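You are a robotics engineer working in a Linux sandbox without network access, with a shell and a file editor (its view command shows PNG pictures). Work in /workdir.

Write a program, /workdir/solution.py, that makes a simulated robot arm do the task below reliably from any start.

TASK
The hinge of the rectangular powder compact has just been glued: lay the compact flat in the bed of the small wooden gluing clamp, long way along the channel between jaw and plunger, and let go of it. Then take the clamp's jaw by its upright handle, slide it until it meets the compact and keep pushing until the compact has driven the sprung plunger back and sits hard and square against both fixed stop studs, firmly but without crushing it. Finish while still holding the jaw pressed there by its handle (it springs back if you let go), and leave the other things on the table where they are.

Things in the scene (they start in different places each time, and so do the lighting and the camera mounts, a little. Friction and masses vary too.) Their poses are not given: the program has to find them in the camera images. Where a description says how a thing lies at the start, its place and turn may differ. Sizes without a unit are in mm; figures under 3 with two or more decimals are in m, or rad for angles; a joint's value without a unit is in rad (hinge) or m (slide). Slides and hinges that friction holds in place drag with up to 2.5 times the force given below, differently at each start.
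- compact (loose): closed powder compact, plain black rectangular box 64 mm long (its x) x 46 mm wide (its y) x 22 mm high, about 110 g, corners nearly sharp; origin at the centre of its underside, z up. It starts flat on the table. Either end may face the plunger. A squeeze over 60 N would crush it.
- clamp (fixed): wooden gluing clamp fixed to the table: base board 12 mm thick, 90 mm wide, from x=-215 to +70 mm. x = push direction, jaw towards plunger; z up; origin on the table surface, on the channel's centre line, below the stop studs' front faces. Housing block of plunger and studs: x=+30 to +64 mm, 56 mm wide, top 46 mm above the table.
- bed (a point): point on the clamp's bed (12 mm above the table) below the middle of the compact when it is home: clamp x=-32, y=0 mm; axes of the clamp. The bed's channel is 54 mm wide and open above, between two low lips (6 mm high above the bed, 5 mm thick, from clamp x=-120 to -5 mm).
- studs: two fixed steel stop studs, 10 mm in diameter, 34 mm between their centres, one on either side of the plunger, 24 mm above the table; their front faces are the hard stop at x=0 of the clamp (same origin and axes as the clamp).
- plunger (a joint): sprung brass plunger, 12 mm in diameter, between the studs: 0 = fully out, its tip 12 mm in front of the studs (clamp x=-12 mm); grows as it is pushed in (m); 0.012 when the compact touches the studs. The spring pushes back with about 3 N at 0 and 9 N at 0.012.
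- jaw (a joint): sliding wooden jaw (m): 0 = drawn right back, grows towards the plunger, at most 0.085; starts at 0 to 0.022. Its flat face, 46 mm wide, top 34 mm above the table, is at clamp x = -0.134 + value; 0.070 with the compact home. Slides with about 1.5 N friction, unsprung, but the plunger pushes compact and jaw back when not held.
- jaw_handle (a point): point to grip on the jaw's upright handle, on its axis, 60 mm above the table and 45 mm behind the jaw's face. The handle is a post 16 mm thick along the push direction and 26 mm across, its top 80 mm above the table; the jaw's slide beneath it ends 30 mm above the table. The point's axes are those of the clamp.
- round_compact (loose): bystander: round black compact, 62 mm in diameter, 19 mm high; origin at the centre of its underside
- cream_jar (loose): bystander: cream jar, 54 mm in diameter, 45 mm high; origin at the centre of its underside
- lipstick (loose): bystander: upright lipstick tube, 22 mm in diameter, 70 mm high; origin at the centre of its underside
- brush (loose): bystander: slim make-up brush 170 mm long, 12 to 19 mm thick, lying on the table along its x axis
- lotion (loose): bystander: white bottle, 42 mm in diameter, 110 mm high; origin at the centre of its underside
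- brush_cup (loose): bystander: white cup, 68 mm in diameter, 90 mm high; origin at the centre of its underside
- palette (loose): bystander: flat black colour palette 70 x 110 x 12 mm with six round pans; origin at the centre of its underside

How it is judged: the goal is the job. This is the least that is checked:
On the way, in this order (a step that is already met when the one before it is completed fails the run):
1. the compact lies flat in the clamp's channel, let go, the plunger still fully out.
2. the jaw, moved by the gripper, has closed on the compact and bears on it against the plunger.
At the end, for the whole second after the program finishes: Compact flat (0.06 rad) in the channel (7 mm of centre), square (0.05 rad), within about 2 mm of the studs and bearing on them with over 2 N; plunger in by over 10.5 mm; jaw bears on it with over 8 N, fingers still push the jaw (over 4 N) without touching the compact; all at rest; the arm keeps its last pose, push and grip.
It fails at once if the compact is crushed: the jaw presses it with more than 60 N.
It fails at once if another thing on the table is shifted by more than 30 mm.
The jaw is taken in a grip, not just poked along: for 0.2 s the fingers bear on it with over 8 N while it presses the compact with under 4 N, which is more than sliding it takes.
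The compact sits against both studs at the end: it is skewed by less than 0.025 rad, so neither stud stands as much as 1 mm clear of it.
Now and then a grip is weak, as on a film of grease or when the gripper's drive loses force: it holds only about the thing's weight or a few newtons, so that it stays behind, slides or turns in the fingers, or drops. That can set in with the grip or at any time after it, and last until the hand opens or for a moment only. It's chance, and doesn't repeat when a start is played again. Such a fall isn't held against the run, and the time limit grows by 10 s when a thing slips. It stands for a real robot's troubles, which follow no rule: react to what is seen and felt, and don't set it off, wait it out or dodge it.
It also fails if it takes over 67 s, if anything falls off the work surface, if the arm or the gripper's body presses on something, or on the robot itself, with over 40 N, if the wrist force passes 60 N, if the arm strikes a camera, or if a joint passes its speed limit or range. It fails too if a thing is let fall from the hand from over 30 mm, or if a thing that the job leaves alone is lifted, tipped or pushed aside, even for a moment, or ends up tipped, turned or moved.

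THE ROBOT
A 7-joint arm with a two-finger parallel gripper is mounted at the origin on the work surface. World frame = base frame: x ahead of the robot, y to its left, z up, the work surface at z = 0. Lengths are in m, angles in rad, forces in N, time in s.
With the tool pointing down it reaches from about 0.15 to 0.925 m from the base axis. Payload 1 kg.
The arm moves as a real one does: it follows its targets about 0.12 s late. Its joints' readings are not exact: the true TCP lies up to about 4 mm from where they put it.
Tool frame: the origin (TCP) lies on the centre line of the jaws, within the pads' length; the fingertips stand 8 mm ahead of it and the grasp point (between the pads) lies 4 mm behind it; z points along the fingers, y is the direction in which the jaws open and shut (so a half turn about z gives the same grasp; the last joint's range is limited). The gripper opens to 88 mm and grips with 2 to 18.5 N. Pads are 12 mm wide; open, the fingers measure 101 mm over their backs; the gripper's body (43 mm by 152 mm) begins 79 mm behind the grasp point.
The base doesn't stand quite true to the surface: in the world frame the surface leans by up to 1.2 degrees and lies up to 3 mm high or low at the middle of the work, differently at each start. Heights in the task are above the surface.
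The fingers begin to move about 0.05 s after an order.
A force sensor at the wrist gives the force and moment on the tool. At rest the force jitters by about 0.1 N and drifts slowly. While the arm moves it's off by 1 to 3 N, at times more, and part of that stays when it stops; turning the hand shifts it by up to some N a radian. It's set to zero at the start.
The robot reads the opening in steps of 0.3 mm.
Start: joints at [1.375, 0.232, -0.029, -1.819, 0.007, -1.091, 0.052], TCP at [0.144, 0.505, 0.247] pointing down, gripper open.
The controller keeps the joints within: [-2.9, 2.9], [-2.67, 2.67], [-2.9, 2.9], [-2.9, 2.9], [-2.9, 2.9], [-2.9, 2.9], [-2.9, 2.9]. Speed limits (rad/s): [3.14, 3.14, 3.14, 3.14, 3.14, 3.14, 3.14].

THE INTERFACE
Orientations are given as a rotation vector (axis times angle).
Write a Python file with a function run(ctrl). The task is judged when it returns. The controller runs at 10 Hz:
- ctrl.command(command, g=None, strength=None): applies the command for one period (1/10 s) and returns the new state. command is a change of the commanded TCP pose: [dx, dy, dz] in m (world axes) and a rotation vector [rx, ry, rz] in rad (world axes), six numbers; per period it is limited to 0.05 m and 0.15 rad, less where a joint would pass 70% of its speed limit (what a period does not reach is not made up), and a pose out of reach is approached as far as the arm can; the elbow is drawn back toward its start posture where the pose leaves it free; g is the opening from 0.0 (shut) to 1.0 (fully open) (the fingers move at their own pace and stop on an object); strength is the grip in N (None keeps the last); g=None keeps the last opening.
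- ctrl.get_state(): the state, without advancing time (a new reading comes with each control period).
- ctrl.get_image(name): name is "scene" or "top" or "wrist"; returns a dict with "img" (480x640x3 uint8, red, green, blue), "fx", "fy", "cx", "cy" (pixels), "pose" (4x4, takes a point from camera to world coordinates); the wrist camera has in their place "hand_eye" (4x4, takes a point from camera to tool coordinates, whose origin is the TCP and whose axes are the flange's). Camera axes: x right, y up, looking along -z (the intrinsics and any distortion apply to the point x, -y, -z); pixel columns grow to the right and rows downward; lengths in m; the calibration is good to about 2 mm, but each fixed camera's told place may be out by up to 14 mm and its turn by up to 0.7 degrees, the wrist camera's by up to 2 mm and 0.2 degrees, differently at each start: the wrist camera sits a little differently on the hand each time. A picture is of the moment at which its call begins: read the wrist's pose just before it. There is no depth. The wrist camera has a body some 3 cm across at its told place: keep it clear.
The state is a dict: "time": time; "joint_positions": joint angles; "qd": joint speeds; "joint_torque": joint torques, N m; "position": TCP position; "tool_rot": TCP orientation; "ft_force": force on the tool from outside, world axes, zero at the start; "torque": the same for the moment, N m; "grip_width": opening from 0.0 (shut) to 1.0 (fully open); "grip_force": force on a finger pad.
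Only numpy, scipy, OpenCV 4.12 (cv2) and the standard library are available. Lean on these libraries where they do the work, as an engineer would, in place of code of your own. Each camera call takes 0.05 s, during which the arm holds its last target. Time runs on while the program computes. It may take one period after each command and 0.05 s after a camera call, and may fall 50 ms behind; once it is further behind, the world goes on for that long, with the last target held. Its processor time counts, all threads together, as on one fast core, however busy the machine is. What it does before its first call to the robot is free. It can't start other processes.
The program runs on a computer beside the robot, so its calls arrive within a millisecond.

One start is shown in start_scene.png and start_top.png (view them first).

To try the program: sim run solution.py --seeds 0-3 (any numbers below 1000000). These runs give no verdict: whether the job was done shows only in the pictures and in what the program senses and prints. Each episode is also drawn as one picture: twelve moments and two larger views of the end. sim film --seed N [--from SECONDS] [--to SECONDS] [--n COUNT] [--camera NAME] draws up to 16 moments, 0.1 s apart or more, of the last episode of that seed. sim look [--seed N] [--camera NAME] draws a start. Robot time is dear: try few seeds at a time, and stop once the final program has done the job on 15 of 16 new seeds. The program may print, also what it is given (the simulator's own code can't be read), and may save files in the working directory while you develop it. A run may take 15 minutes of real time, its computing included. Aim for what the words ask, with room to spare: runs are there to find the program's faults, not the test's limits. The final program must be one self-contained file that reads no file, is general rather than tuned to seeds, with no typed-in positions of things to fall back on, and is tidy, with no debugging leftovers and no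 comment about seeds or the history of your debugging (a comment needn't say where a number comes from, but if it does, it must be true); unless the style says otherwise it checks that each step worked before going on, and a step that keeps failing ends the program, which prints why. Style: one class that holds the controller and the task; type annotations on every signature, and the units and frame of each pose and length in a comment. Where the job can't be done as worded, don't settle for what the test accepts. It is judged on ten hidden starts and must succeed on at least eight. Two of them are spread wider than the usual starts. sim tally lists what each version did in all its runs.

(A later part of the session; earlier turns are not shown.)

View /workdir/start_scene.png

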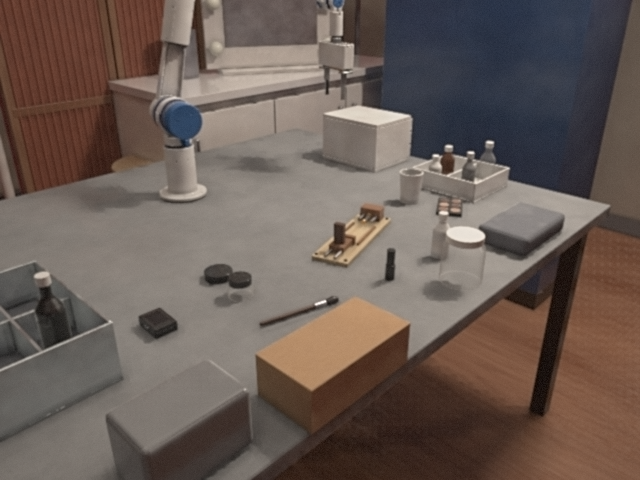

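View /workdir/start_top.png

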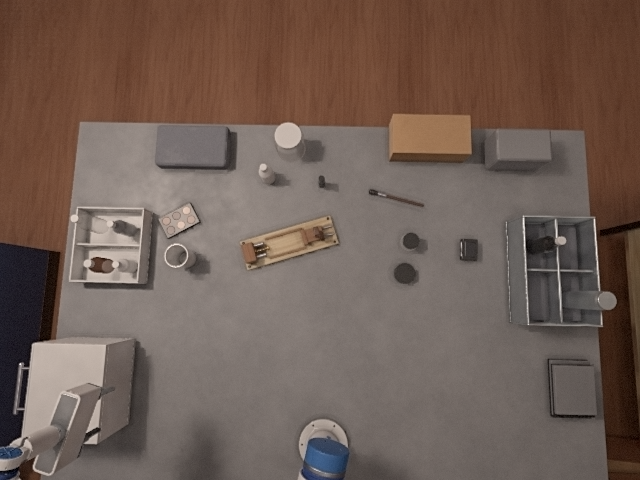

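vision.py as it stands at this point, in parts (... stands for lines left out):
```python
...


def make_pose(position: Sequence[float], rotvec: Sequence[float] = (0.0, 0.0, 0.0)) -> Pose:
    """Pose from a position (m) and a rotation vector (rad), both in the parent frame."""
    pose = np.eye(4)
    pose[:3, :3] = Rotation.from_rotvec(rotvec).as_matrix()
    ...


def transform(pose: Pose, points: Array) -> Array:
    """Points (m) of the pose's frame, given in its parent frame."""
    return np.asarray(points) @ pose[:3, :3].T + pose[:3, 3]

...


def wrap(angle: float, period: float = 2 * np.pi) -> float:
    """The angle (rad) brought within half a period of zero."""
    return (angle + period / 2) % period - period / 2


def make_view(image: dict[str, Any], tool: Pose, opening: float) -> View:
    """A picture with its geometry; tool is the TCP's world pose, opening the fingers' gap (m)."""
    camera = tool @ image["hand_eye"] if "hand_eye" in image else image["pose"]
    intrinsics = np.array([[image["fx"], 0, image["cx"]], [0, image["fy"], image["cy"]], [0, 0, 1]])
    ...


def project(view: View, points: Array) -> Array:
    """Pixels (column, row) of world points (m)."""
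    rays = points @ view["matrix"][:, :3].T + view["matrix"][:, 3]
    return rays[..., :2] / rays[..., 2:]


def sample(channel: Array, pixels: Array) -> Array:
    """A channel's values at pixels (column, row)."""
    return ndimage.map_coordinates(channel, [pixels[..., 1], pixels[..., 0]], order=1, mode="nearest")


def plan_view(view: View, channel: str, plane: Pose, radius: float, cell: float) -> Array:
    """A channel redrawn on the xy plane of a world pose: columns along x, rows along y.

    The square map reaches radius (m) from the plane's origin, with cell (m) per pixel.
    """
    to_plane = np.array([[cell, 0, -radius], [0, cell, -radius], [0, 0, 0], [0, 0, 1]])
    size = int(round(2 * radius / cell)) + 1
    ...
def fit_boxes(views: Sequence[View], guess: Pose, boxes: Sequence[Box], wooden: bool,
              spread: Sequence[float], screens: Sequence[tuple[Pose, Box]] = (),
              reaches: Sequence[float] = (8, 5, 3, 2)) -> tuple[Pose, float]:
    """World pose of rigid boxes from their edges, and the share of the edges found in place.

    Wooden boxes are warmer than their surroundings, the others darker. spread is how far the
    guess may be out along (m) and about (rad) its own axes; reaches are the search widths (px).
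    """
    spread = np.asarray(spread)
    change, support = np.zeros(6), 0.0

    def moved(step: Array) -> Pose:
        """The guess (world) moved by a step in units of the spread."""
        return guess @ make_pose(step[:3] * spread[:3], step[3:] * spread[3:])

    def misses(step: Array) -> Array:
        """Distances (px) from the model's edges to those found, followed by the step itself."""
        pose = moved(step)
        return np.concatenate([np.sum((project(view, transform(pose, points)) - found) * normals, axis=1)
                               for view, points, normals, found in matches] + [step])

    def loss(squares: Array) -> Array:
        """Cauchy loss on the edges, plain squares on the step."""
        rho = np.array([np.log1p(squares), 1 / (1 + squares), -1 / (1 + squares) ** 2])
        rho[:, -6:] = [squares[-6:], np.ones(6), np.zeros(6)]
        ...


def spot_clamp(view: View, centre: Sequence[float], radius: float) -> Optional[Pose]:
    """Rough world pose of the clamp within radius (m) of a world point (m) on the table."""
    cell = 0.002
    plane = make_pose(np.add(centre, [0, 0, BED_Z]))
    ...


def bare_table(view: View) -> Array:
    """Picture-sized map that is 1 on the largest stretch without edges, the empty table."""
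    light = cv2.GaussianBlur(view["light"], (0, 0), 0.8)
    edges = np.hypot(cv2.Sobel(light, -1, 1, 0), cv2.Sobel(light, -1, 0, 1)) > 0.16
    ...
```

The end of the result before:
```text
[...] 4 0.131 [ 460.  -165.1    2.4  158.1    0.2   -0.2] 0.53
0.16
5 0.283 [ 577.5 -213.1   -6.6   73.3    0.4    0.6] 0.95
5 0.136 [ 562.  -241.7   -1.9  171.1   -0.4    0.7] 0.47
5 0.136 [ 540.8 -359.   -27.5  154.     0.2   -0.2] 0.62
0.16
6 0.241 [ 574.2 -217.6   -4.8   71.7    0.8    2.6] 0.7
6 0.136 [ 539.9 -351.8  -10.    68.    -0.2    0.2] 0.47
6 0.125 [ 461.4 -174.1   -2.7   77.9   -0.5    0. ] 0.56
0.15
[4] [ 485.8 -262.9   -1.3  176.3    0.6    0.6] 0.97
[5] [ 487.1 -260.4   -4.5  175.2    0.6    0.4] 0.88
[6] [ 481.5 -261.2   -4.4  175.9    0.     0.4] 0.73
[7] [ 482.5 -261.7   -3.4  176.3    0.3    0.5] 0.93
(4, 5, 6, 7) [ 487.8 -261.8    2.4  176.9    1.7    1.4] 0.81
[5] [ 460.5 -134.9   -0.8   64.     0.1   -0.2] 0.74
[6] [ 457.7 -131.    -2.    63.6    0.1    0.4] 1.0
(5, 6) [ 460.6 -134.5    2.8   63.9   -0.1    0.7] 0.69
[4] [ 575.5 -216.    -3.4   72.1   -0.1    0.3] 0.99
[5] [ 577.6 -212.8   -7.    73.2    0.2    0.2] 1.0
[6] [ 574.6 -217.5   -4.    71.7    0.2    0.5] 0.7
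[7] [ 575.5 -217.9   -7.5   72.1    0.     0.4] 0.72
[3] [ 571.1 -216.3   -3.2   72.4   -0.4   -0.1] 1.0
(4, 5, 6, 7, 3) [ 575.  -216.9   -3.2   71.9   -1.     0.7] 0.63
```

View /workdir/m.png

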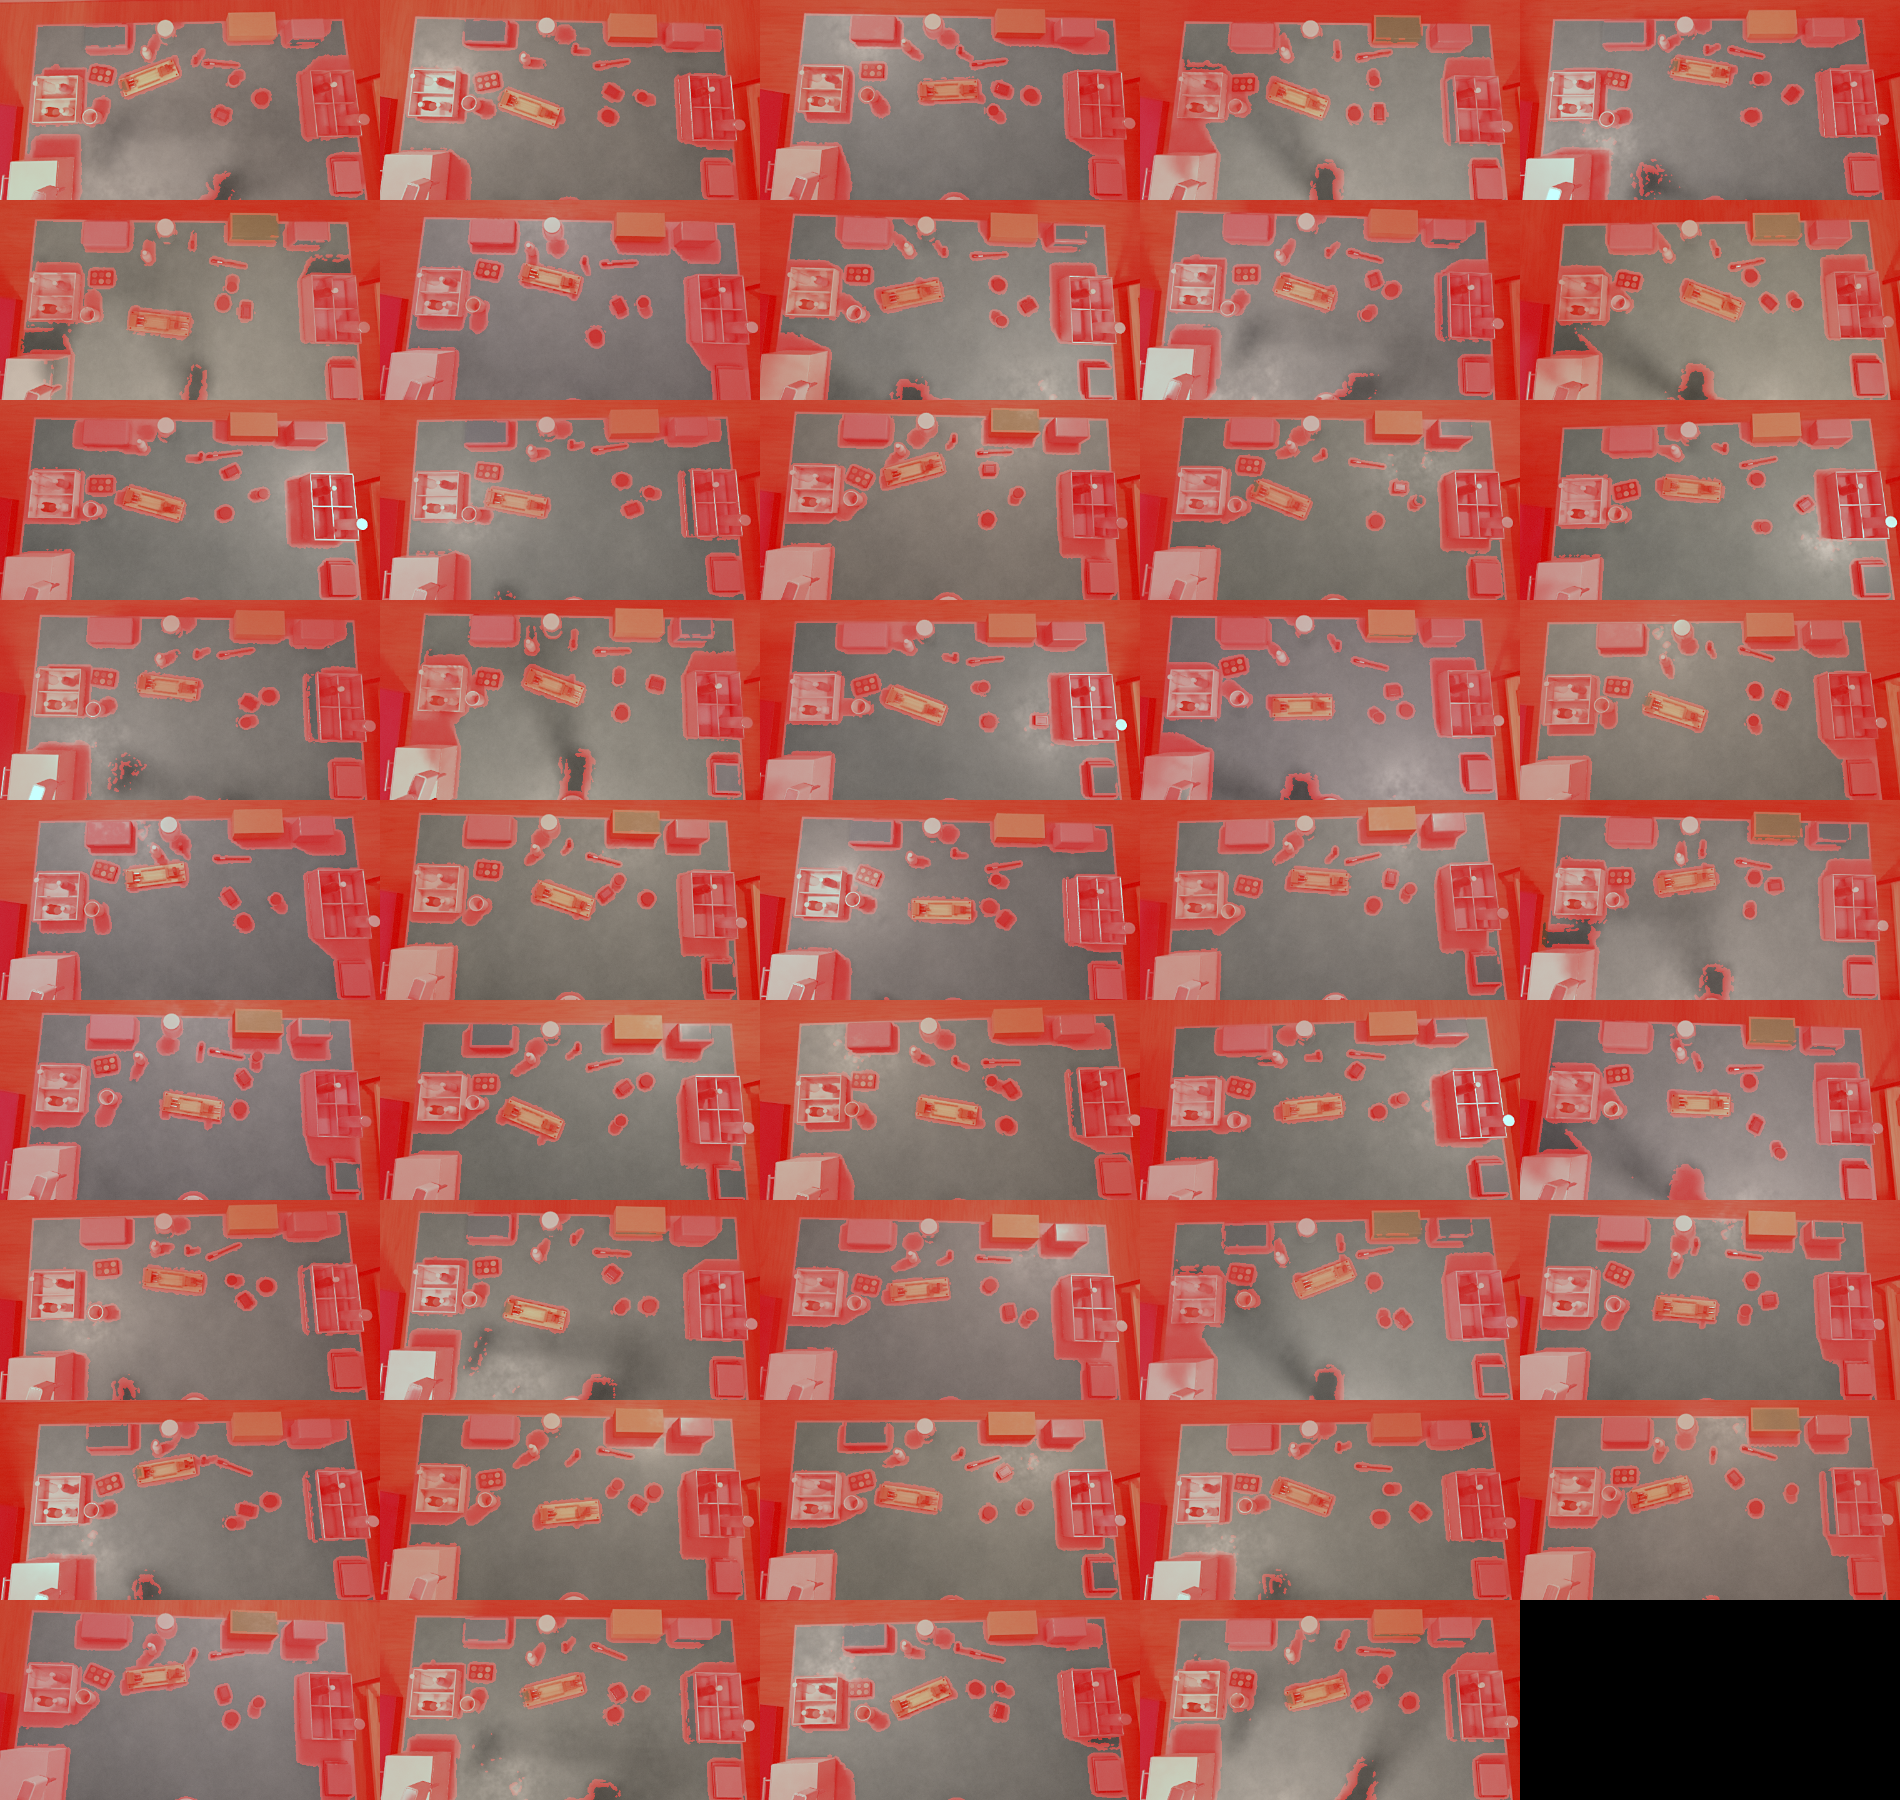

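```bash
cd /workdir; cat > solution.py <<'E'
"""Lay the powder compact in the gluing clamp and press it home with the clamp's jaw.

The top camera finds things roughly, the wrist camera fits box models to their edges, and the
wrist force sensor ends the set-down and governs the push. Lengths are in m, angles in rad and
forces in N. The world frame is the robot's base frame.
"""
from __future__ import annotations

from typing import Any, Callable, Optional, Sequence

import cv2
import numpy as np
from scipy import ndimage
from scipy.optimize import least_squares
from scipy.spatial.transform import Rotation

Array = np.ndarray
Pose = np.ndarray           # 4x4, from a thing's frame to the world unless stated otherwise; m
Box = np.ndarray            # 2x3, lowest and highest corner in its owner's frame; m
Screen = tuple[Pose, Box]   # a box at a world pose that blocks a camera's sight
View = dict[str, Any]       # one picture, see make_view

# Compact frame: origin at the centre of its underside, x along it, z up; m.
COMPACT = np.array([[-0.032, -0.023, 0.0], [0.032, 0.023, 0.022]])
COMPACT_SIZE = COMPACT[1] - COMPACT[0]
COMPACT_SEEN = COMPACT + np.outer([1, -1], [0.0004, 0.0004, 0.0])  # bevels shrink its outline

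# Clamp frame: origin on the table below the studs' faces, x the push direction, z up; m.
BOARD = np.array([[-0.215, -0.045, 0.0], [0.070, 0.045, 0.012]])
HOUSING = np.array([[0.030, -0.028, 0.012], [0.064, 0.028, 0.046]])
STUDS = np.array([[0.0, -0.022, 0.019], [0.030, 0.022, 0.029]])
LIPS = [np.array([[-0.120, y, 0.012], [-0.005, y + 0.005, 0.018]]) for y in (-0.032, 0.027)]
JAW_FACE = np.array([[-0.146, -0.023, 0.012], [-0.134, 0.023, 0.034]])  # jaw drawn right back
HANDLE = np.array([[-0.187, -0.013, 0.030], [-0.171, 0.013, 0.080]])    # jaw drawn right back
HANDLE_TCP = np.array([-0.179, 0.0, 0.056])  # TCP on the handle, jaw drawn right back
HANDLE_THICKNESS = 0.016
BED_Z = 0.012
CHANNEL_HALF_WIDTH = 0.027
PLUNGER_TIP_X = -0.012
LAY_X = -0.061       # the compact's centre when laid down, clear of both jaw and plunger
JAW_TRAVEL = 0.085
JAW_HOME = 0.070     # the jaw's slide with the compact against the studs

# Robot; m unless stated otherwise.
PERIOD = 0.1                               # s
MAX_OPENING = 0.088
GRIP_FORCE = 18.5                          # N
FIRM_GRIP = 9.0                            # N on a pad; less is a weak grip
MAX_WRIST_TURN = 2.4                       # rad, the hand's heading off the direction from the base
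WORK_CENTRE = np.array([0.5, 0.0, 0.0])    # world, middle of the area that is searched
WORK_RADIUS = 0.5
POINTING_DOWN = np.diag([1.0, -1.0, -1.0, 1.0])  # tool frame in a frame with z up

# Heights of the TCP; m.
SURVEY_HEIGHT = 0.18   # above the table, for wide wrist pictures
CLOSE_HEIGHT = 0.11    # above the table, for close wrist pictures; clears the jaw's handle
CARRY_HEIGHT = 0.11    # above the table, with the compact in hand
GRASP_HEIGHT = 0.017   # above the compact's underside; keeps the fingertips above the lips

PRESS_FORCE = 23.0     # N on the handle: plunger, friction and about 10 N on the studs
ATTEMPTS = 4


# ---------------------------------------------------------------- geometry

def make_pose(position: Sequence[float], rotvec: Sequence[float] = (0.0, 0.0, 0.0)) -> Pose:
    """Pose from a position (m) and a rotation vector (rad), both in the parent frame."""
    pose = np.eye(4)
    pose[:3, :3] = Rotation.from_rotvec(rotvec).as_matrix()
    pose[:3, 3] = position
    return pose


def transform(pose: Pose, points: Array) -> Array:
    """Points (m) of the pose's frame, given in its parent frame."""
    return np.asarray(points) @ pose[:3, :3].T + pose[:3, 3]


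def shifted(pose: Pose, offset: Sequence[float]) -> Pose:
    """The pose moved by an offset (m) along its parent frame's axes."""
    return make_pose(offset) @ pose


def yaw_of(pose: Pose) -> float:
    """Heading (rad) of the pose's x axis in its parent frame."""
    return float(np.arctan2(pose[1, 0], pose[0, 0]))


def tilt_of(pose: Pose) -> float:
    """Angle (rad) between the z axes of the pose and its parent frame."""
    return float(np.arccos(np.clip(pose[2, 2], -1, 1)))


def levelled(pose: Pose) -> Pose:
    """The pose with its tilt in the parent frame taken out."""
    return make_pose(pose[:3, 3], [0, 0, yaw_of(pose)])


def wrap(angle: float, period: float = 2 * np.pi) -> float:
    """The angle (rad) brought within half a period of zero."""
    return (angle + period / 2) % period - period / 2


def arm_yaw(position: Array, yaw: float) -> float:
    """A world heading (rad) at a world position (m), within half a turn of the arm's direction."""
    azimuth = float(np.arctan2(position[1], position[0]))
    return azimuth + wrap(yaw - azimuth)


def hand_pose(position: Array, yaw: float, preferred: float) -> Pose:
    """World pose of the TCP pointing down at a position (m), its x axis along the heading yaw.

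    Of the two equal grasps, takes the one in the wrist's range nearer the preferred heading (rad).
    """
    azimuth = np.arctan2(position[1], position[0])
    options = [y for y in (yaw, yaw + np.pi) if abs(wrap(y - azimuth)) <= MAX_WRIST_TURN]
    return make_pose(position, [0, 0, min(options, key=lambda y: abs(wrap(y - preferred)))]) @ POINTING_DOWN


def bezier(start: Array, via: Array, end: Array, share: Array) -> Array:
    """Points (m, any one frame) at shares of the way along a curve drawn toward via."""
    return (1 - share) ** 2 * start + 2 * share * (1 - share) * via + share ** 2 * end


# ---------------------------------------------------------------- vision

def make_view(image: dict[str, Any], tool: Pose, opening: float) -> View:
    """A picture with its geometry; tool is the TCP's world pose, opening the fingers' gap (m)."""
    camera = tool @ image["hand_eye"] if "hand_eye" in image else image["pose"]  # world
    intrinsics = np.array([[image["fx"], 0, image["cx"]], [0, image["fy"], image["cy"]], [0, 0, 1]])
    rgb = cv2.GaussianBlur(image["img"].astype(np.float32), (0, 0), 0.8)
    rgb /= np.median(rgb[::8, ::8])
    logs = np.log(rgb + 0.07)
    gap = opening / 2
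    hand = [np.array([[-0.008, gap - 0.001, -0.070], [0.008, gap + 0.014, 0.010]]),  # tool frame, m
            np.array([[-0.008, -gap - 0.014, -0.070], [0.008, 0.001 - gap, 0.010]]),
            np.array([[-0.012, -0.090, -0.140], [0.012, 0.090, -0.070]])]
    return {
        "matrix": intrinsics @ np.diag([1, -1, -1]) @ np.linalg.inv(camera)[:3],  # world to pixels
        "eye": camera[:3, 3],                                    # world, m
        "light": logs.mean(axis=2),                              # log brightness
        "warm": 2 * logs[..., 0] - logs[..., 1] - logs[..., 2],  # wood colour, blind to shadows
        "grey": rgb.mean(axis=2),                                # linear, so edges stay in place
        "red": 3 * (rgb[..., 0] - rgb[..., 1]),                  # linear, so edges stay in place
        "screens": [(tool, box) for box in hand],
    }


def project(view: View, points: Array) -> Array:
    """Pixels (column, row) of world points (m)."""
    rays = points @ view["matrix"][:, :3].T + view["matrix"][:, 3]
    return rays[..., :2] / rays[..., 2:]


def sample(channel: Array, pixels: Array) -> Array:
    """A channel's values at pixels (column, row)."""
    return ndimage.map_coordinates(channel, [pixels[..., 1], pixels[..., 0]], order=1, mode="nearest")


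def plan_view(view: View, channel: str, plane: Pose, radius: float, cell: float) -> Array:
    """A channel redrawn on the xy plane of a world pose: columns along x, rows along y.

    The square map reaches radius (m) from the plane's origin, with cell (m) per pixel.
    """
    to_plane = np.array([[cell, 0, -radius], [0, cell, -radius], [0, 0, 0], [0, 0, 1]])
    size = int(round(2 * radius / cell)) + 1
    return cv2.warpPerspective(view[channel], view["matrix"] @ plane @ to_plane, (size, size),
                               flags=cv2.INTER_LINEAR | cv2.WARP_INVERSE_MAP,
                               borderMode=cv2.BORDER_REPLICATE)


def bare_table(view: View) -> Array:
    """Picture-sized map that is 1 on the largest stretch without edges, the empty table."""
    light = cv2.GaussianBlur(view["light"], (0, 0), 0.8)
    edges = np.hypot(cv2.Sobel(light, -1, 1, 0), cv2.Sobel(light, -1, 0, 1)) > 0.16
    labels, _ = ndimage.label(~ndimage.binary_dilation(edges))
    rows, columns = labels.shape
    middle = labels[rows // 4:-rows // 4, columns // 4:-columns // 4]
    return (labels == 1 + np.argmax(np.bincount(middle.ravel())[1:])).astype(np.float32)


def in_sight(view: View, points: Array, screens: Sequence[Screen]) -> Array:
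    """Which world points (m) are in the picture and behind neither the hand nor the screens."""
    pixels = project(view, points)
    clear = np.all((pixels > 4) & (pixels < np.array(view["light"].shape[::-1]) - 5), axis=1)
    for pose, box in [*view["screens"], *screens]:
        to_box = np.linalg.inv(pose)
        eye = transform(to_box, view["eye"])
        crossings = (box[:, None] - eye) / (transform(to_box, points) - eye + 1e-12)
        enter, leave = crossings.min(axis=0).max(axis=1), crossings.max(axis=0).min(axis=1)
        clear &= ~((enter < leave) & (leave > 0) & (enter < 0.995))
    return clear


def visible_edges(view: View, pose: Pose, boxes: Sequence[Box], screens: Sequence[Screen],
                  creases: bool) -> tuple[Array, Array, Array]:
    """Points along the outlines of boxes at a world pose, and along their creases if asked.

    Returns the points (the boxes' frame, m), their outward normals in the picture, and which
    of them are on an outline.
    """
    eye = transform(np.linalg.inv(pose), view["eye"])
    rows = []  # per point: position, short tangent, its box's centre, faces turned to the eye
    for box in boxes:
        facing = np.array([eye < box[0], eye > box[1]])
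        for along, first, second in ((0, 1, 2), (1, 2, 0), (2, 0, 1)):
            stations = np.arange(box[0, along] + 0.003, box[1, along] - 0.002, 0.003)
            for i, j in np.ndindex(2, 2):
                faces = int(facing[i, first]) + int(facing[j, second])
                if faces == 1 or (creases and faces == 2):
                    row = np.zeros((len(stations), 10))
                    row[:, along], row[:, first], row[:, second] = stations, box[i, first], box[j, second]
                    row[:, 3 + along], row[:, 6:9], row[:, 9] = 0.001, box.mean(axis=0), faces
                    rows.append(row)
    table = np.vstack(rows)
    table = table[in_sight(view, transform(pose, table[:, :3]), [*screens, *((pose, b) for b in boxes)])]
    here, ahead, middle = (project(view, transform(pose, points))
                           for points in (table[:, :3], table[:, :3] + table[:, 3:6], table[:, 6:9]))
    normals = (ahead - here)[:, ::-1] * [1, -1]
    normals *= np.sign(np.sum(normals * (here - middle), axis=1, keepdims=True))
    normals /= np.linalg.norm(normals, axis=1, keepdims=True) + 1e-12
    return table[:, :3], normals, table[:, 9] == 1


def fit_boxes(view: View, guess: Pose, boxes: Sequence[Box], wooden: bool, spread: Array,
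              screens: Sequence[Screen], reaches: Sequence[float]) -> tuple[Pose, float]:
    """World pose of rigid boxes from their edges, and the share of the edges found in place.

    Wooden boxes are redder than their surroundings, the others darker. spread is how far the
    guess may be out along (m) and about (rad) its own axes; reaches are the search widths (px).
    """
    def moved(step: Array) -> Pose:
        """The guess (world) moved by a step in units of the spread."""
        return guess @ make_pose(step[:3] * spread[:3], step[3:] * spread[3:])

    def misses(step: Array, points: Array, normals: Array, found: Array) -> Array:
        """Distances (px) from the model's edges to those found, followed by the step itself."""
        return np.r_[np.sum((project(view, transform(moved(step), points)) - found) * normals, axis=1), step]

    def loss(squares: Array) -> Array:
        """Cauchy loss on the edges, plain squares on the step."""
        rho = np.array([np.log1p(squares), 1 / (1 + squares), -1 / (1 + squares) ** 2])
        rho[:, -6:] = [squares[-6:], np.ones(6), np.zeros(6)]
        return rho

    change, support = np.zeros(6), 0.0
    for reach in reaches:
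        points, normals, outline = visible_edges(view, moved(change), boxes, screens, not wooden)
        if len(points) < 20:
            return guess, 0.0
        pixels = project(view, transform(moved(change), points))
        offsets = np.arange(-reach - 1, reach + 1.1, 0.25)
        profiles = sample(view["red" if wooden else "grey"], pixels[:, None] + offsets[:, None] * normals[:, None])
        slopes = (profiles[:, 8:] - profiles[:, :-8]) * (-1 if wooden else 1)
        slopes[~outline] = np.abs(slopes[~outline])
        best = np.argmax(slopes * np.exp(-0.5 * (offsets[4:-4] / reach) ** 2), axis=1)
        sharp = slopes[np.arange(len(best)), best] > 0.025
        found = pixels + offsets[4:-4][best, None] * normals
        solution = least_squares(misses, change, loss=loss, f_scale=max(0.6, reach / 4), max_nfev=8,
                                 args=(points[sharp], normals[sharp], found[sharp]))
        change, support = solution.x, np.sum(np.abs(solution.fun[:-6]) < 1.2) / len(points)
    return moved(change), float(support)


def spot_clamp(view: View, centre: Array, radius: float) -> Optional[Pose]:
    """Rough world pose of the clamp within radius (m) of a world point (m) on the table."""
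    cell = 0.002  # m
    warm = plan_view(view, "warm", make_pose(centre + [0, 0, BED_Z]), radius, cell)
    wood = (warm > np.percentile(warm, 25) + 0.17).astype(np.uint8)
    wood = ndimage.binary_fill_holes(cv2.morphologyEx(wood, cv2.MORPH_CLOSE, np.ones((7, 7))))
    wood = cv2.morphologyEx(wood.astype(np.uint8), cv2.MORPH_OPEN,
                            cv2.getStructuringElement(cv2.MORPH_ELLIPSE, (35, 35)))
    contours, _ = cv2.findContours(wood, cv2.RETR_LIST, cv2.CHAIN_APPROX_SIMPLE)
    rectangles = [cv2.minAreaRect(contour) for contour in contours]
    size = (BOARD[1] - BOARD[0])[:2]
    errors = [np.abs(np.sort(sides)[::-1] * cell / size - 1).max() for _, sides, _ in rectangles]
    if min(errors, default=1.0) > 0.2:
        return None
    middle, (width, height), degrees = rectangles[int(np.argmin(errors))]
    position = centre + [*(np.array(middle) * cell - radius), 0]  # world, m
    yaw = np.radians(degrees + 90 * (height > width))
    poses = [make_pose(position, [0, 0, yaw + turn]) @ make_pose([-BOARD[:, 0].mean(), 0, 0])
             for turn in (0, np.pi)]

    def warmth(pose: Pose, box: Box) -> float:
        """Mean wood colour on top of one of the clamp's boxes, the clamp being at a world pose."""
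        x, y = np.meshgrid(np.linspace(*box[:, 0], 12), np.linspace(*box[:, 1], 12))
        top = np.stack([x, y, np.full_like(x, box[1, 2])], axis=-1)
        return float(sample(view["warm"], project(view, transform(pose, top))).mean())

    return max(poses, key=lambda pose: warmth(pose, HOUSING) - warmth(pose, STUDS))


def find_jaw(view: View, clamp: Pose, screens: Sequence[Screen]) -> float:
    """How far the jaw has slid (m along clamp x), the clamp being at a world pose."""
    def contrast(slide: float) -> float:
        """Colour step across the outlines of the jaw at a slide (m)."""
        pose = clamp @ make_pose([slide, 0, 0])
        points, normals, _ = visible_edges(view, pose, [JAW_FACE, HANDLE], screens, False)
        pixels = project(view, transform(pose, points))
        steps = sample(view["warm"], pixels - 1.5 * normals) - sample(view["warm"], pixels + 1.5 * normals)
        return float(np.clip(steps, -0.2, 0.2).sum())

    return float(max(np.arange(0.0, JAW_TRAVEL, 0.001), key=contrast))


def spot_compacts(view: View, centre: Array, radius: float, cell: float, count: int) -> list[tuple[Pose, float]]:
    """Likeliest world poses, with scores, of the compact lying flat at a world point's height.

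    Searches within radius (m) of that centre (m) in steps of cell (m). Every stretch of the lid's
    outline must show an edge, which round things fail to do, and the lid must be colourless.
    """
    half = COMPACT_SIZE[:2] / 2 / cell
    margin, stretch, inner = int(half[0]) + 3, int(0.014 / cell) | 1, int(0.036 / cell) | 1
    peaks = []
    for yaw in np.radians(np.arange(0, 90, 6)):
        plane = make_pose(centre + [0, 0, COMPACT_SIZE[2]], [0, 0, yaw])
        light = plan_view(view, "light", plane, radius + margin * cell, cell)
        warm = plan_view(view, "warm", plane, radius + margin * cell, cell)[margin:-margin, margin:-margin]
        colour = cv2.blur(np.clip(warm - np.percentile(warm[::8, ::8], 25) - 0.1, 0, 0.2), (inner, inner))
        slopes = [cv2.blur(cv2.Sobel(light, -1, 1, 0), (1, stretch)) / 4,
                  cv2.blur(cv2.Sobel(light, -1, 0, 1), (stretch, 1)) / 4]
        evidence = {(axis, side): np.log(0.02 + np.minimum(np.maximum(side * slope, -0.6 * side * slope), 0.3))
                    for axis, slope in enumerate(slopes) for side in (-1, 1)}
        for turn, extent in ((0.0, half), (np.pi / 2, half[::-1])):
            score = -200 * colour
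            for (axis, side), edge in evidence.items():
                for place in (-1, 0, 1):
                    shift = np.empty(2)
                    shift[axis], shift[1 - axis] = side * extent[axis], place * (extent[1 - axis] - stretch / 2)
                    column, row = margin + np.round(shift).astype(int)
                    score += edge[row:row + len(warm), column:column + len(warm)]
            for _ in range(count):
                _, value, _, pixel = cv2.minMaxLoc(score)
                cv2.circle(score, pixel, int(half[0]), -1e3, -1)
                offset = [*(np.array(pixel) * cell - radius), -COMPACT_SIZE[2]]
                peaks.append((plane @ make_pose(offset, [0, 0, turn]), float(np.exp(value / 12))))
    kept: list[tuple[Pose, float]] = []
    for pose, value in sorted(peaks, key=lambda peak: -peak[1]):
        if len(kept) < count and all(np.linalg.norm(pose[:3, 3] - other[:3, 3]) > 0.025 for other, _ in kept):
            kept.append((pose, value))
    return kept


def fit_compact(view: View, guess: Pose, tilt: float, screens: Sequence[Screen] = ()) -> tuple[Pose, float]:
    """World pose of the compact near a guess whose tilt may be out by tilt (rad), and its support."""
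    spread = np.array([0.01, 0.01, 0.01, tilt, tilt, 0.2])
    return fit_boxes(view, guess, [COMPACT_SEEN], False, spread, screens, (8, 5, 3, 2))


def plan_route(top: View, start: Array, end: Array) -> Array:
    """Via point (world, m) of a short curve between two world points that keeps over bare table."""
    dx, dy = np.meshgrid(*[np.linspace(-0.36, 0.36, 25)] * 2)
    vias = (start + end) / 2 + np.stack([dx.ravel(), dy.ravel(), np.zeros(dx.size)], axis=1)
    paths = bezier(start, vias[:, None], end, np.linspace(0, 1, 40)[:, None])
    clutter = 1 - sample(cv2.GaussianBlur(top["bare"], (0, 0), 7), project(top, paths * [1, 1, 0]))
    cost = 1 + 12 * clutter + 100 * (np.linalg.norm(paths[..., :2], axis=2) < 0.3)
    lengths = np.linalg.norm(np.diff(paths, axis=1), axis=2)
    return vias[np.argmin(np.sum(cost[:, 1:] * lengths, axis=1))]


# ---------------------------------------------------------------- task

class ClampTask:
    """Holds the controller and what is known of the scene, and carries out the job."""

    def __init__(self, ctrl: Any) -> None:
        """Takes the arm at rest in its start pose."""
        self.ctrl = ctrl
        self.state: dict[str, Any] = ctrl.get_state()
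        self.target: Pose = self.tool()   # world, the commanded TCP pose
        self.parked: Pose = self.tool()   # world, a TCP pose out of the top camera's way
        self.top: View = {}               # the latest picture from the top camera
        self.clamp: Pose = np.eye(4)      # world
        self.jaw = 0.011                  # m along clamp x, the jaw's slide

    def run(self) -> None:
        """Does the job; raises RuntimeError when a step keeps failing."""
        self.look_from_top()
        places = self.likely_places()
        self.find_clamp()
        compact = self.find_compact(places)
        for _ in range(ATTEMPTS):
            compact = self.lay_compact(compact)
            if self.take_handle(compact) and self.press_home():
                self.say("the compact is held against the studs")
                return
            self.leave_handle()
            compact = self.find_compact([compact[:3, 3]])
        raise RuntimeError("the compact could not be pressed home")

    # ------------------------------------------------------------ senses

    def say(self, message: str) -> None:
        """Prints a message with the robot's time."""
        print(f"[{self.state['time']:5.1f} s] {message}")

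    def tool(self) -> Pose:
        """Measured world pose of the TCP."""
        return make_pose(self.state["position"], self.state["tool_rot"])

    def opening(self) -> float:
        """Measured gap between the fingers (m)."""
        return self.state["grip_width"] * MAX_OPENING

    def holds(self, width: float) -> bool:
        """Whether the fingers firmly hold something of the given width (m)."""
        return abs(self.opening() - width) < 0.004 and self.state["grip_force"] > FIRM_GRIP

    def look(self, camera: str = "wrist") -> View:
        """Takes a picture."""
        self.state = self.ctrl.get_state()
        return make_view(self.ctrl.get_image(camera), self.tool(), self.opening())

    def look_from_top(self) -> None:
        """Renews the top camera's picture and its map of the bare table."""
        self.top = self.look("top")
        self.top["bare"] = bare_table(self.top)

    def table_point(self, position: Array, height: float = 0.0) -> Array:
        """World point (m) at a height (m) over the table at a world position."""
        return np.array([position[0], position[1], self.clamp[2, 3] + height])

    def jaw_screens(self) -> list[Screen]:
        """The jaw's parts at their world pose."""
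        return [(self.clamp @ make_pose([self.jaw, 0, 0]), box) for box in (JAW_FACE, HANDLE)]

    # ------------------------------------------------------------ motion

    def step(self, target: Pose) -> None:
        """Commands a world pose of the TCP for one period."""
        turn = Rotation.from_matrix(target[:3, :3] @ self.target[:3, :3].T).as_rotvec()
        self.state = self.ctrl.command(np.r_[target[:3, 3] - self.target[:3, 3], turn])
        self.target = target

    def settle(self, periods: int = 3) -> Array:
        """Holds the pose for some periods; returns the wrist force (world, N) at their end."""
        forces = []
        for _ in range(periods):
            self.step(self.target)
            forces.append(self.state["ft_force"])
        return np.mean(forces[-2:], axis=0)

    def set_fingers(self, opening: float) -> None:
        """Orders a gap between the fingers (m), without waiting for it."""
        self.state = self.ctrl.command(np.zeros(6), g=opening / MAX_OPENING, strength=GRIP_FORCE)

    def move_fingers(self, opening: float) -> None:
        """Moves the fingers to a gap (m), or until they stop on something."""
        self.set_fingers(opening)
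        for _ in range(15):
            before = self.opening()
            self.settle(1)
            if abs(self.opening() - before) < 0.0005:
                return

    def move(self, goal: Pose, speed: float = 0.4, via: Optional[Array] = None,
             stop: Callable[[], bool] = lambda: False) -> bool:
        """Moves the TCP smoothly to a world pose at up to speed (m/s), curving toward via (world, m).

        Returns False if stop() came true on the way.
        """
        start = self.target
        via = (start[:3, 3] + goal[:3, 3]) / 2 if via is None else via
        shares = np.linspace(0, 1, 50)
        curve = bezier(start[:3, 3], via, goal[:3, 3], shares[:, None])
        way = np.r_[0, np.cumsum(np.linalg.norm(np.diff(curve, axis=0), axis=1) + 1e-9)]
        yaws = [arm_yaw(pose[:3, 3], yaw_of(pose)) for pose in (start, goal)]
        tilts = [Rotation.from_matrix((np.linalg.inv(levelled(pose)) @ pose @ POINTING_DOWN)[:3, :3]).as_rotvec()
                 for pose in (start, goal)]
        turn = abs(yaws[1] - yaws[0]) + np.linalg.norm(tilts[1] - tilts[0])
        duration = max(1.5 * way[-1] / speed, 1.5 * turn / 1.2, np.sqrt(6 * way[-1] / 1.2), 2 * PERIOD)
        for phase in np.linspace(0, 1, int(np.ceil(duration / PERIOD)) + 1)[1:]:
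            done = phase * phase * (3 - 2 * phase)
            position = bezier(start[:3, 3], via, goal[:3, 3], np.interp(done * way[-1], way, shares))
            self.step(make_pose(position, [0, 0, yaws[0] + done * (yaws[1] - yaws[0])])
                      @ make_pose(np.zeros(3), tilts[0] + done * (tilts[1] - tilts[0])) @ POINTING_DOWN)
            if stop():
                return False
        return True

    def travel(self, goal: Pose) -> None:
        """Takes the empty hand to a world pose, keeping high on the way, and checks it arrived."""
        for _ in range(2):
            lower, higher = sorted((self.target[:3, 3], goal[:3, 3]), key=lambda point: point[2])
            self.move(goal, via=np.array([*lower[:2], higher[2]]))
            self.settle()
            error = np.linalg.inv(goal) @ self.tool()
            if np.linalg.norm(error[:3, 3]) < 0.004 and Rotation.from_matrix(error[:3, :3]).magnitude() < 0.02:
                return
            self.target = self.tool()
        raise RuntimeError(f"the arm cannot reach {goal[:3, 3].round(3)}")

    def lower(self, height: float, pace: float, limit: float) -> bool:
        """Lowers the TCP to a world height (m) at pace (m/s) unless it meets over limit (N).

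        Returns whether it met something, in which case it stays there without pressing.
        """
        rest = self.settle(2)[2]
        while self.target[2, 3] > height + 1e-6 or self.tool()[2, 3] > height + 0.002:
            self.step(shifted(self.target, [0, 0, -min(pace * PERIOD, max(self.target[2, 3] - height, 1e-4))]))
            if self.state["ft_force"][2] - rest > limit:
                self.step(shifted(self.target, [0, 0, self.tool()[2, 3] - self.target[2, 3]]))
                return True
        return False

    def rise(self, height: float, stop: Callable[[], bool] = lambda: False) -> bool:
        """Moves the TCP straight up to a height over the table (m); False if stop() came true."""
        lift = self.clamp[2, 3] + height - self.target[2, 3]
        return self.move(shifted(self.target, [0, 0, max(lift, 0.0)]), 0.2, stop=stop)

    # ------------------------------------------------------------ finding things

    def find_clamp(self) -> None:
        """Finds the clamp from above, then measures it and its jaw with the wrist camera."""
        rough = spot_clamp(self.top, WORK_CENTRE, WORK_RADIUS)
        if rough is None:
            raise RuntimeError("the top camera does not show the clamp")
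        for _ in range(ATTEMPTS):
            middle = transform(rough, [BOARD[:, 0].mean(), 0, 0])  # world, m
            self.travel(hand_pose(middle + [0, 0, SURVEY_HEIGHT], yaw_of(rough), yaw_of(rough)))
            view = self.look()
            spotted = spot_clamp(view, middle, 0.22)
            self.clamp = rough = rough if spotted is None else spotted
            if self.measure_clamp(view, 0.02, []):
                self.jaw = find_jaw(view, self.clamp, [])
                self.say(f"clamp at {self.clamp[:3, 3].round(4)}, heading {yaw_of(self.clamp):.3f}, jaw {self.jaw:.3f}")
                return
        raise RuntimeError("the clamp could not be measured")

    def measure_clamp(self, view: View, slack: float, screens: Sequence[Screen]) -> bool:
        """Refits the clamp's world pose, which may be out by slack (m); False if it is not seen well."""
        spread = np.array([slack, slack, slack, 0.005, 0.008, 5 * slack])
        reaches = [reach for reach in (14, 10, 6, 3, 2) if reach <= max(6, 700 * slack)]
        pose, support = fit_boxes(view, self.clamp, [BOARD, HOUSING, *LIPS], True, spread,
                                  [*self.jaw_screens(), *screens], reaches)
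        if support > 0.6:
            self.clamp = pose
        return support > 0.6

    def likely_places(self) -> list[Array]:
        """World points (m) where the top camera may show the compact, the likeliest first."""
        ranked = []
        for pose, score in spot_compacts(self.top, WORK_CENTRE, WORK_RADIUS, 0.0025, 20):
            room = plan_view(self.top, "bare", pose, 0.1, 0.005).mean()
            if room > 0.4 and 0.25 < np.linalg.norm(pose[:2, 3]) < 0.8:
                ranked.append((score * min(room, 0.65), pose[:3, 3]))
        return [place for _, place in sorted(ranked, key=lambda entry: -entry[0])[:ATTEMPTS]]

    def find_compact(self, places: Sequence[Array]) -> Pose:
        """World pose of the compact, looked for around world points (m) and then anywhere."""
        compact = self.search(places)
        if compact is None:
            self.say("the compact is not where expected; looking from above")
            self.travel(self.parked)
            self.look_from_top()
            compact = self.search(self.likely_places())
        if compact is None:
            raise RuntimeError("no compact lying flat can be found")
        return compact

    def search(self, places: Sequence[Array]) -> Optional[Pose]:
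        """World pose of the compact if the wrist camera finds it around one of the world points (m)."""
        for place in places:
            heading = yaw_of(self.target)
            self.travel(hand_pose(self.table_point(place, SURVEY_HEIGHT), heading, heading))
            view = self.look()
            near_clamp = np.linalg.norm(place[:2] - transform(self.clamp, BOARD.mean(axis=0))[:2]) < 0.2
            ranked = []
            for height in (0.0, LIPS[0][1, 2]) if near_clamp else (0.0,):
                for guess, score in spot_compacts(view, self.table_point(place, height), 0.2, 0.0015, 3):
                    pose, support = fit_compact(view, guess, 0.05)
                    ranked.append((score * support ** 2, pose))
            merit, pose = max(ranked, key=lambda entry: entry[0])
            compact = self.inspect(pose) if merit > 0.05 else None
            if compact is not None:
                return compact
        return None

    def inspect(self, guess: Pose) -> Optional[Pose]:
        """World pose of the compact from close above a guess (world), or None if it is not there."""
        self.travel(hand_pose(self.table_point(guess[:3, 3], CLOSE_HEIGHT), yaw_of(guess), yaw_of(self.target)))
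        view = self.look()
        guesses = [guess, spot_compacts(view, guess[:3, 3], 0.02, 0.001, 1)[0][0]]
        compact, support = max((fit_compact(view, g, 0.05) for g in guesses), key=lambda fit: fit[1])
        self.say(f"compact at {compact[:3, 3].round(4)}, heading {yaw_of(compact):.3f}, support {support:.2f}")
        if support < 0.65:
            return None
        if np.linalg.norm(compact[:3, 3] - transform(self.clamp, [LAY_X, 0, 0])) < 0.06:
            self.measure_clamp(view, 0.003, [(compact, COMPACT)])
        return compact

    # ------------------------------------------------------------ laying the compact in the clamp

    def lay_compact(self, compact: Pose) -> Pose:
        """Gets the compact from its world pose into the channel; returns its world pose there."""
        for _ in range(ATTEMPTS):
            if self.in_channel(compact):
                return compact
            expected = self.transfer(compact)
            self.rise(CLOSE_HEIGHT)
            self.set_fingers(MAX_OPENING)
            seen = None if expected is None else self.inspect(expected)
            compact = self.find_compact([self.target[:3, 3]]) if seen is None else seen
        if not self.in_channel(compact):
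            raise RuntimeError("the compact could not be laid in the channel")
        return compact

    def in_channel(self, compact: Pose) -> bool:
        """Whether the compact, at a world pose, lies flat between the lips, jaw and plunger."""
        local = np.linalg.inv(self.clamp) @ compact  # clamp frame
        corners = transform(local, [[x, y, 0] for x in COMPACT[:, 0] for y in COMPACT[:, 1]])
        self.say(f"in the clamp's frame: {local[:3, 3].round(4)}, skew {wrap(yaw_of(local), np.pi):.3f}, "
                 f"tilt {tilt_of(local):.3f}")
        return bool(np.abs(corners[:, 1]).max() < CHANNEL_HALF_WIDTH + 0.001
                    and corners[:, 0].max() < PLUNGER_TIP_X + 0.001
                    and corners[:, 0].min() > JAW_FACE[1, 0] + self.jaw - 0.003
                    and abs(local[2, 3] - BED_Z) < 0.006 and tilt_of(local) < 0.08)

    def transfer(self, compact: Pose) -> Optional[Pose]:
        """One try at moving the compact from a world pose to the bed.

        Returns the world pose at which it was left, or None if it fell on the way.
        """
        width = self.grasp(compact)
        if width is None:
            return compact
        in_hand = np.linalg.inv(self.tool()) @ compact  # tool frame

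        def lost() -> bool:
            """Whether the fingers have closed past the compact."""
            return self.opening() < width - 0.005

        if not self.rise(CARRY_HEIGHT, lost):
            self.say("the compact stayed behind")
            return compact
        above = self.hand_at_bed(in_hand)
        above[2, 3] = self.target[2, 3]
        via = plan_route(self.top, self.target[:3, 3], above[:3, 3])
        if self.move(above, 0.28, via, lost) and self.set_down(in_hand, lost):
            laid = self.tool() @ in_hand
            self.move_fingers(width + 0.012)
            return laid
        self.say("the compact slipped out of the fingers")
        return None

    def grasp(self, compact: Pose) -> Optional[float]:
        """Grips the compact at a world pose, across if there is room and else by its ends.

        Returns the width held (m), or None with the fingers open if no grip took.
        """
        position = transform(compact, [0, 0, GRASP_HEIGHT])  # world, m
        for turn, width in ((0.0, COMPACT_SIZE[1]), (np.pi / 2, COMPACT_SIZE[0])):
            self.set_fingers(width + 0.012)
            self.travel(hand_pose(self.table_point(position, CLOSE_HEIGHT), yaw_of(compact) + turn, yaw_of(self.target)))
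            self.move(shifted(self.target, [0, 0, position[2] + 0.045 - self.target[2, 3]]), 0.2)
            blocked = self.lower(position[2], 0.04, 4.0)
            if blocked and self.target[2, 3] > position[2] + 0.006:
                self.say("the fingers met something on the way down")
                self.rise(CLOSE_HEIGHT)
                continue
            return width if self.grip(width, width + 0.012) else None
        return None

    def grip(self, width: float, opening: float) -> bool:
        """Closes on something of a width (m); a poor grip is opened to opening (m) and tried again."""
        for _ in range(ATTEMPTS - 1):
            self.move_fingers(0.0)
            self.settle(2)
            if self.holds(width):
                return True
            self.say(f"poor grip: {self.opening() * 1000:.1f} mm at {self.state['grip_force']:.1f} N")
            self.move_fingers(opening)
        return False

    def hand_at_bed(self, in_hand: Pose) -> Pose:
        """World pose of the TCP that lays the compact, at in_hand (tool frame), on the bed."""
        options = [self.clamp @ make_pose([LAY_X, 0, BED_Z], [0, 0, turn]) @ np.linalg.inv(in_hand)
                   for turn in (0, np.pi)]
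        wanted = hand_pose(options[0][:3, 3], yaw_of(options[0]), yaw_of(self.clamp) - 0.3)
        return min(options, key=lambda pose: abs(wrap(yaw_of(pose) - yaw_of(wanted))))

    def set_down(self, in_hand: Pose, lost: Callable[[], bool]) -> bool:
        """Lowers the compact until it rests in the channel; False if lost() came true first.

        in_hand, its pose in the tool frame, is corrected in place from a look just above the bed.
        """
        if not self.move(shifted(self.hand_at_bed(in_hand), [0, 0, 0.035]), 0.2, stop=lost):
            return False
        self.settle()
        view = self.look()
        seen, support = fit_compact(view, self.tool() @ in_hand, 0.05)
        self.say(f"in hand: {(np.linalg.inv(self.tool() @ in_hand) @ seen)[:3, 3].round(4)} "
                 f"{Rotation.from_matrix((np.linalg.inv(self.tool() @ in_hand) @ seen)[:3, :3]).as_rotvec().round(3)}, support {support:.2f}")
        if support > 0.6:
            in_hand[:] = np.linalg.inv(self.tool()) @ seen
        self.measure_clamp(view, 0.003, [(self.tool() @ in_hand, COMPACT)])
        goal = self.hand_at_bed(in_hand)
        if not self.move(shifted(goal, [0, 0, 0.012]), 0.1, stop=lost):
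            return False
        touched = self.lower(goal[2, 3] - 0.012, 0.012, 2.5)
        self.say(f"touched {touched} at {(self.tool()[2, 3] - goal[2, 3]) * 1000:.1f} mm")
        return not lost()

    # ------------------------------------------------------------ pressing it home

    def slide(self) -> float:
        """The jaw's slide (m along clamp x) at which its handle is under the TCP."""
        return float(transform(np.linalg.inv(self.clamp), self.state["position"])[0] - HANDLE_TCP[0])

    def hand_at_handle(self, slide: float, height: float = 0.0) -> Pose:
        """World pose of the TCP a height (m) over its grip on the handle at a slide (m).

        One finger is in front of the handle and one behind, so the push does not rest on friction.
        """
        position = transform(self.clamp, HANDLE_TCP + [slide, 0, height])
        level = hand_pose(position, yaw_of(self.clamp) + np.pi / 2, np.arctan2(position[1], position[0]))
        return self.clamp @ make_pose(HANDLE_TCP + [slide, 0, height],
                                      [0, 0, yaw_of(level) - yaw_of(self.clamp)]) @ POINTING_DOWN

    def take_handle(self, compact: Pose) -> bool:
        """Brings the open fingers around the jaw's handle; compact is its world pose in the channel."""
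        self.travel(self.hand_at_handle(self.jaw, 0.075))
        view = self.look()
        self.measure_clamp(view, 0.003, [(compact, COMPACT)])
        self.jaw = find_jaw(view, self.clamp, [(compact, COMPACT)])
        self.say(f"jaw {self.jaw:.3f}")
        self.set_fingers(0.05)
        self.move(self.hand_at_handle(self.jaw + 0.001, 0.042), 0.2)
        return not self.lower(self.hand_at_handle(self.jaw)[2, 3], 0.05, 5.0)

    def press_home(self) -> bool:
        """Grips the handle and pushes; after a slip takes a new grip. True if the compact is home."""
        for _ in range(ATTEMPTS):
            rest = self.settle()
            if not self.grip(HANDLE_THICKNESS, 0.05):
                return False
            self.settle(2)
            if self.push(rest):
                if not self.is_home():
                    return False
                self.settle(1)
                if self.holds(HANDLE_THICKNESS):
                    return True
            self.say("the grip on the handle gave way")
            self.move(self.hand_at_handle(min(self.slide(), JAW_HOME - 0.018)), 0.06)
            self.move_fingers(0.06)
        return False

    def push(self, rest: Array) -> bool:
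        """Slides the jaw until it presses steadily; False if the grip fails.

        rest is the wrist force (world, N) with the hand touching nothing.
        """
        axes = self.clamp[:3, :3]
        steady = 0
        for _ in range(120):
            force = axes.T @ (self.state["ft_force"] - rest)  # on the hand, clamp axes, N
            shortfall = PRESS_FORCE + force[0]
            if not self.holds(HANDLE_THICKNESS):
                return False
            steady = steady + 1 if abs(shortfall) < 2.5 else 0
            if steady >= 8:
                break
            advance = 4e-5 * shortfall
            if shortfall > 6:
                advance = max(advance, min(0.004, 0.2 * (JAW_HOME - 0.003 - self.slide())))
            give = np.clip(3e-5 * (force[1:] - np.clip(force[1:], -2, 2)), -0.0004, 0.0004)
            self.step(shifted(self.target, axes @ [advance, *give]))
        self.say(f"pushing with {-force[0]:.1f} N at slide {self.slide():.4f}")
        return True

    def is_home(self) -> bool:
        """Whether the jaw has travelled all the way and the compact is seen square at the studs."""
        view = self.look()
        self.jaw = self.slide()
        home = make_pose([-COMPACT[1, 0], 0, BED_Z])  # clamp frame
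        self.measure_clamp(view, 0.003, [(self.clamp @ home, COMPACT)])
        seen, support = fit_compact(view, self.clamp @ home, 0.01, self.jaw_screens())
        error = np.linalg.inv(self.clamp @ home) @ seen
        self.say(f"off home by {error[:3, 3].round(4)}, skew {yaw_of(error):.3f}, support {support:.2f}")
        return bool(abs(self.jaw - JAW_HOME) < 0.007 and (support < 0.6 or (error[0, 3] > -0.003 and abs(yaw_of(error)) < 0.03)))

    def leave_handle(self) -> None:
        """Draws the jaw back if it is held, lets go and rises clear of it."""
        if self.holds(HANDLE_THICKNESS):
            self.jaw = 0.01
            self.move(self.hand_at_handle(self.jaw), 0.06)
        self.move_fingers(0.05)
        self.rise(CLOSE_HEIGHT)
        self.set_fingers(MAX_OPENING)


def run(ctrl: Any) -> None:
    """Entry point: does the job, or prints why it had to stop."""
    task = ClampTask(ctrl)
    try:
        task.run()
    except RuntimeError as error:
        task.say(f"stopped: {error}")
E
cat > mkdev.sh <<'E'
#!/bin/bash
# dev build = solution + recorder (+ optional patch file)
cp solution.py dev.py
cat >> dev.py <<'X'

import pickle, time as _t
class Rec:
    def __init__(s,c): s.c=c; s.log=[]; s.im=[]
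    def command(s,cmd,g=None,strength=None):
        st=s.c.command(cmd,g=g,strength=strength); s.log.append((np.array(cmd),g,st)); return st
    def get_state(s): return s.c.get_state()
    def get_image(s,n):
        st=s.c.get_state(); im=s.c.get_image(n); s.im.append(dict(im,state=st,name=n)); return im
_run=run
def run(ctrl):
    r=Rec(ctrl)
    try: _run(r)
    finally:
        f='d/r_%d.pkl'%int(_t.time()*10); print(f); pickle.dump({'log':r.log,'im':r.im},open(f,'wb'))
X
[ -n "$1" ] && cat $1 >> dev.py; true
E
chmod +x mkdev.sh; ./mkdev.sh; sim run dev.py --seeds 0
```

```text
seed 0: ran (39.18 s, 0.28 s of it while the program computed)
  peaks (forces smoothed over 0.04 s; joint_speed as a share of its limit): {'wrist_N': 0.41, 'joint_speed': 0.32}
  printed:
    [  3.1 s] clamp at [0.6349 0.1068 0.004 ], heading 1.174, jaw 0.015
    [  5.7 s] compact at [ 0.4525 -0.1098  0.0255], heading 1.663, support 0.86
    [  5.7 s] in the clamp's frame: [-0.2701  0.0846  0.0219], skew 0.488, tilt 0.131
    [  9.2 s] poor grip: 0.3 mm at 0.0 N
    [ 10.6 s] poor grip: 0.3 mm at 0.0 N
    [ 12.0 s] poor grip: 0.3 mm at 0.0 N
    [ 13.8 s] compact at [ 0.4518 -0.1091  0.0239], heading 1.651, support 0.96
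    [ 13.8 s] in the clamp's frame: [-0.2698  0.0856  0.0203], skew 0.477, tilt 0.011
    [ 17.1 s] poor grip: 0.3 mm at 0.0 N
    [ 18.5 s] poor grip: 0.3 mm at 0.0 N
    [ 19.9 s] poor grip: 0.3 mm at 0.0 N
    [ 21.8 s] compact at [ 0.4523 -0.1096  0.0251], heading 1.652, support 0.97
    [ 21.8 s] in the clamp's frame: [-0.27    0.0849  0.0215], skew 0.477, tilt 0.181
    [ 25.2 s] poor grip: 0.3 mm at 0.0 N
    [ 26.6 s] poor grip: 0.3 mm at 0.0 N
    [ 28.0 s] poor grip: 0.3 mm at 0.0 N
    [ 29.9 s] compact at [ 0.4523 -0.1092  0.0265], heading 1.656, support 0.97
    [ 29.9 s] in the clamp's frame: [-0.2697  0.0851  0.0229], skew 0.481, tilt 0.180
    [ 33.2 s] poor grip: 0.3 mm at 0.0 N
    [ 34.6 s] poor grip: 0.3 mm at 0.0 N
    [ 36.0 s] poor grip: 0.3 mm at 0.0 N
    [ 37.8 s] compact at [ 0.4522 -0.1099  0.0255], heading 1.654, support 0.98
    [ 37.8 s] in the clamp's frame: [-0.2703  0.0849  0.0219], skew 0.479, tilt 0.197
    [ 37.8 s] stopped: the compact could not be laid in the channel
    d/r_17992174624.pkl
seed 0 drawn, picture: /workdir/pics/film_6_0.png
1 run
```

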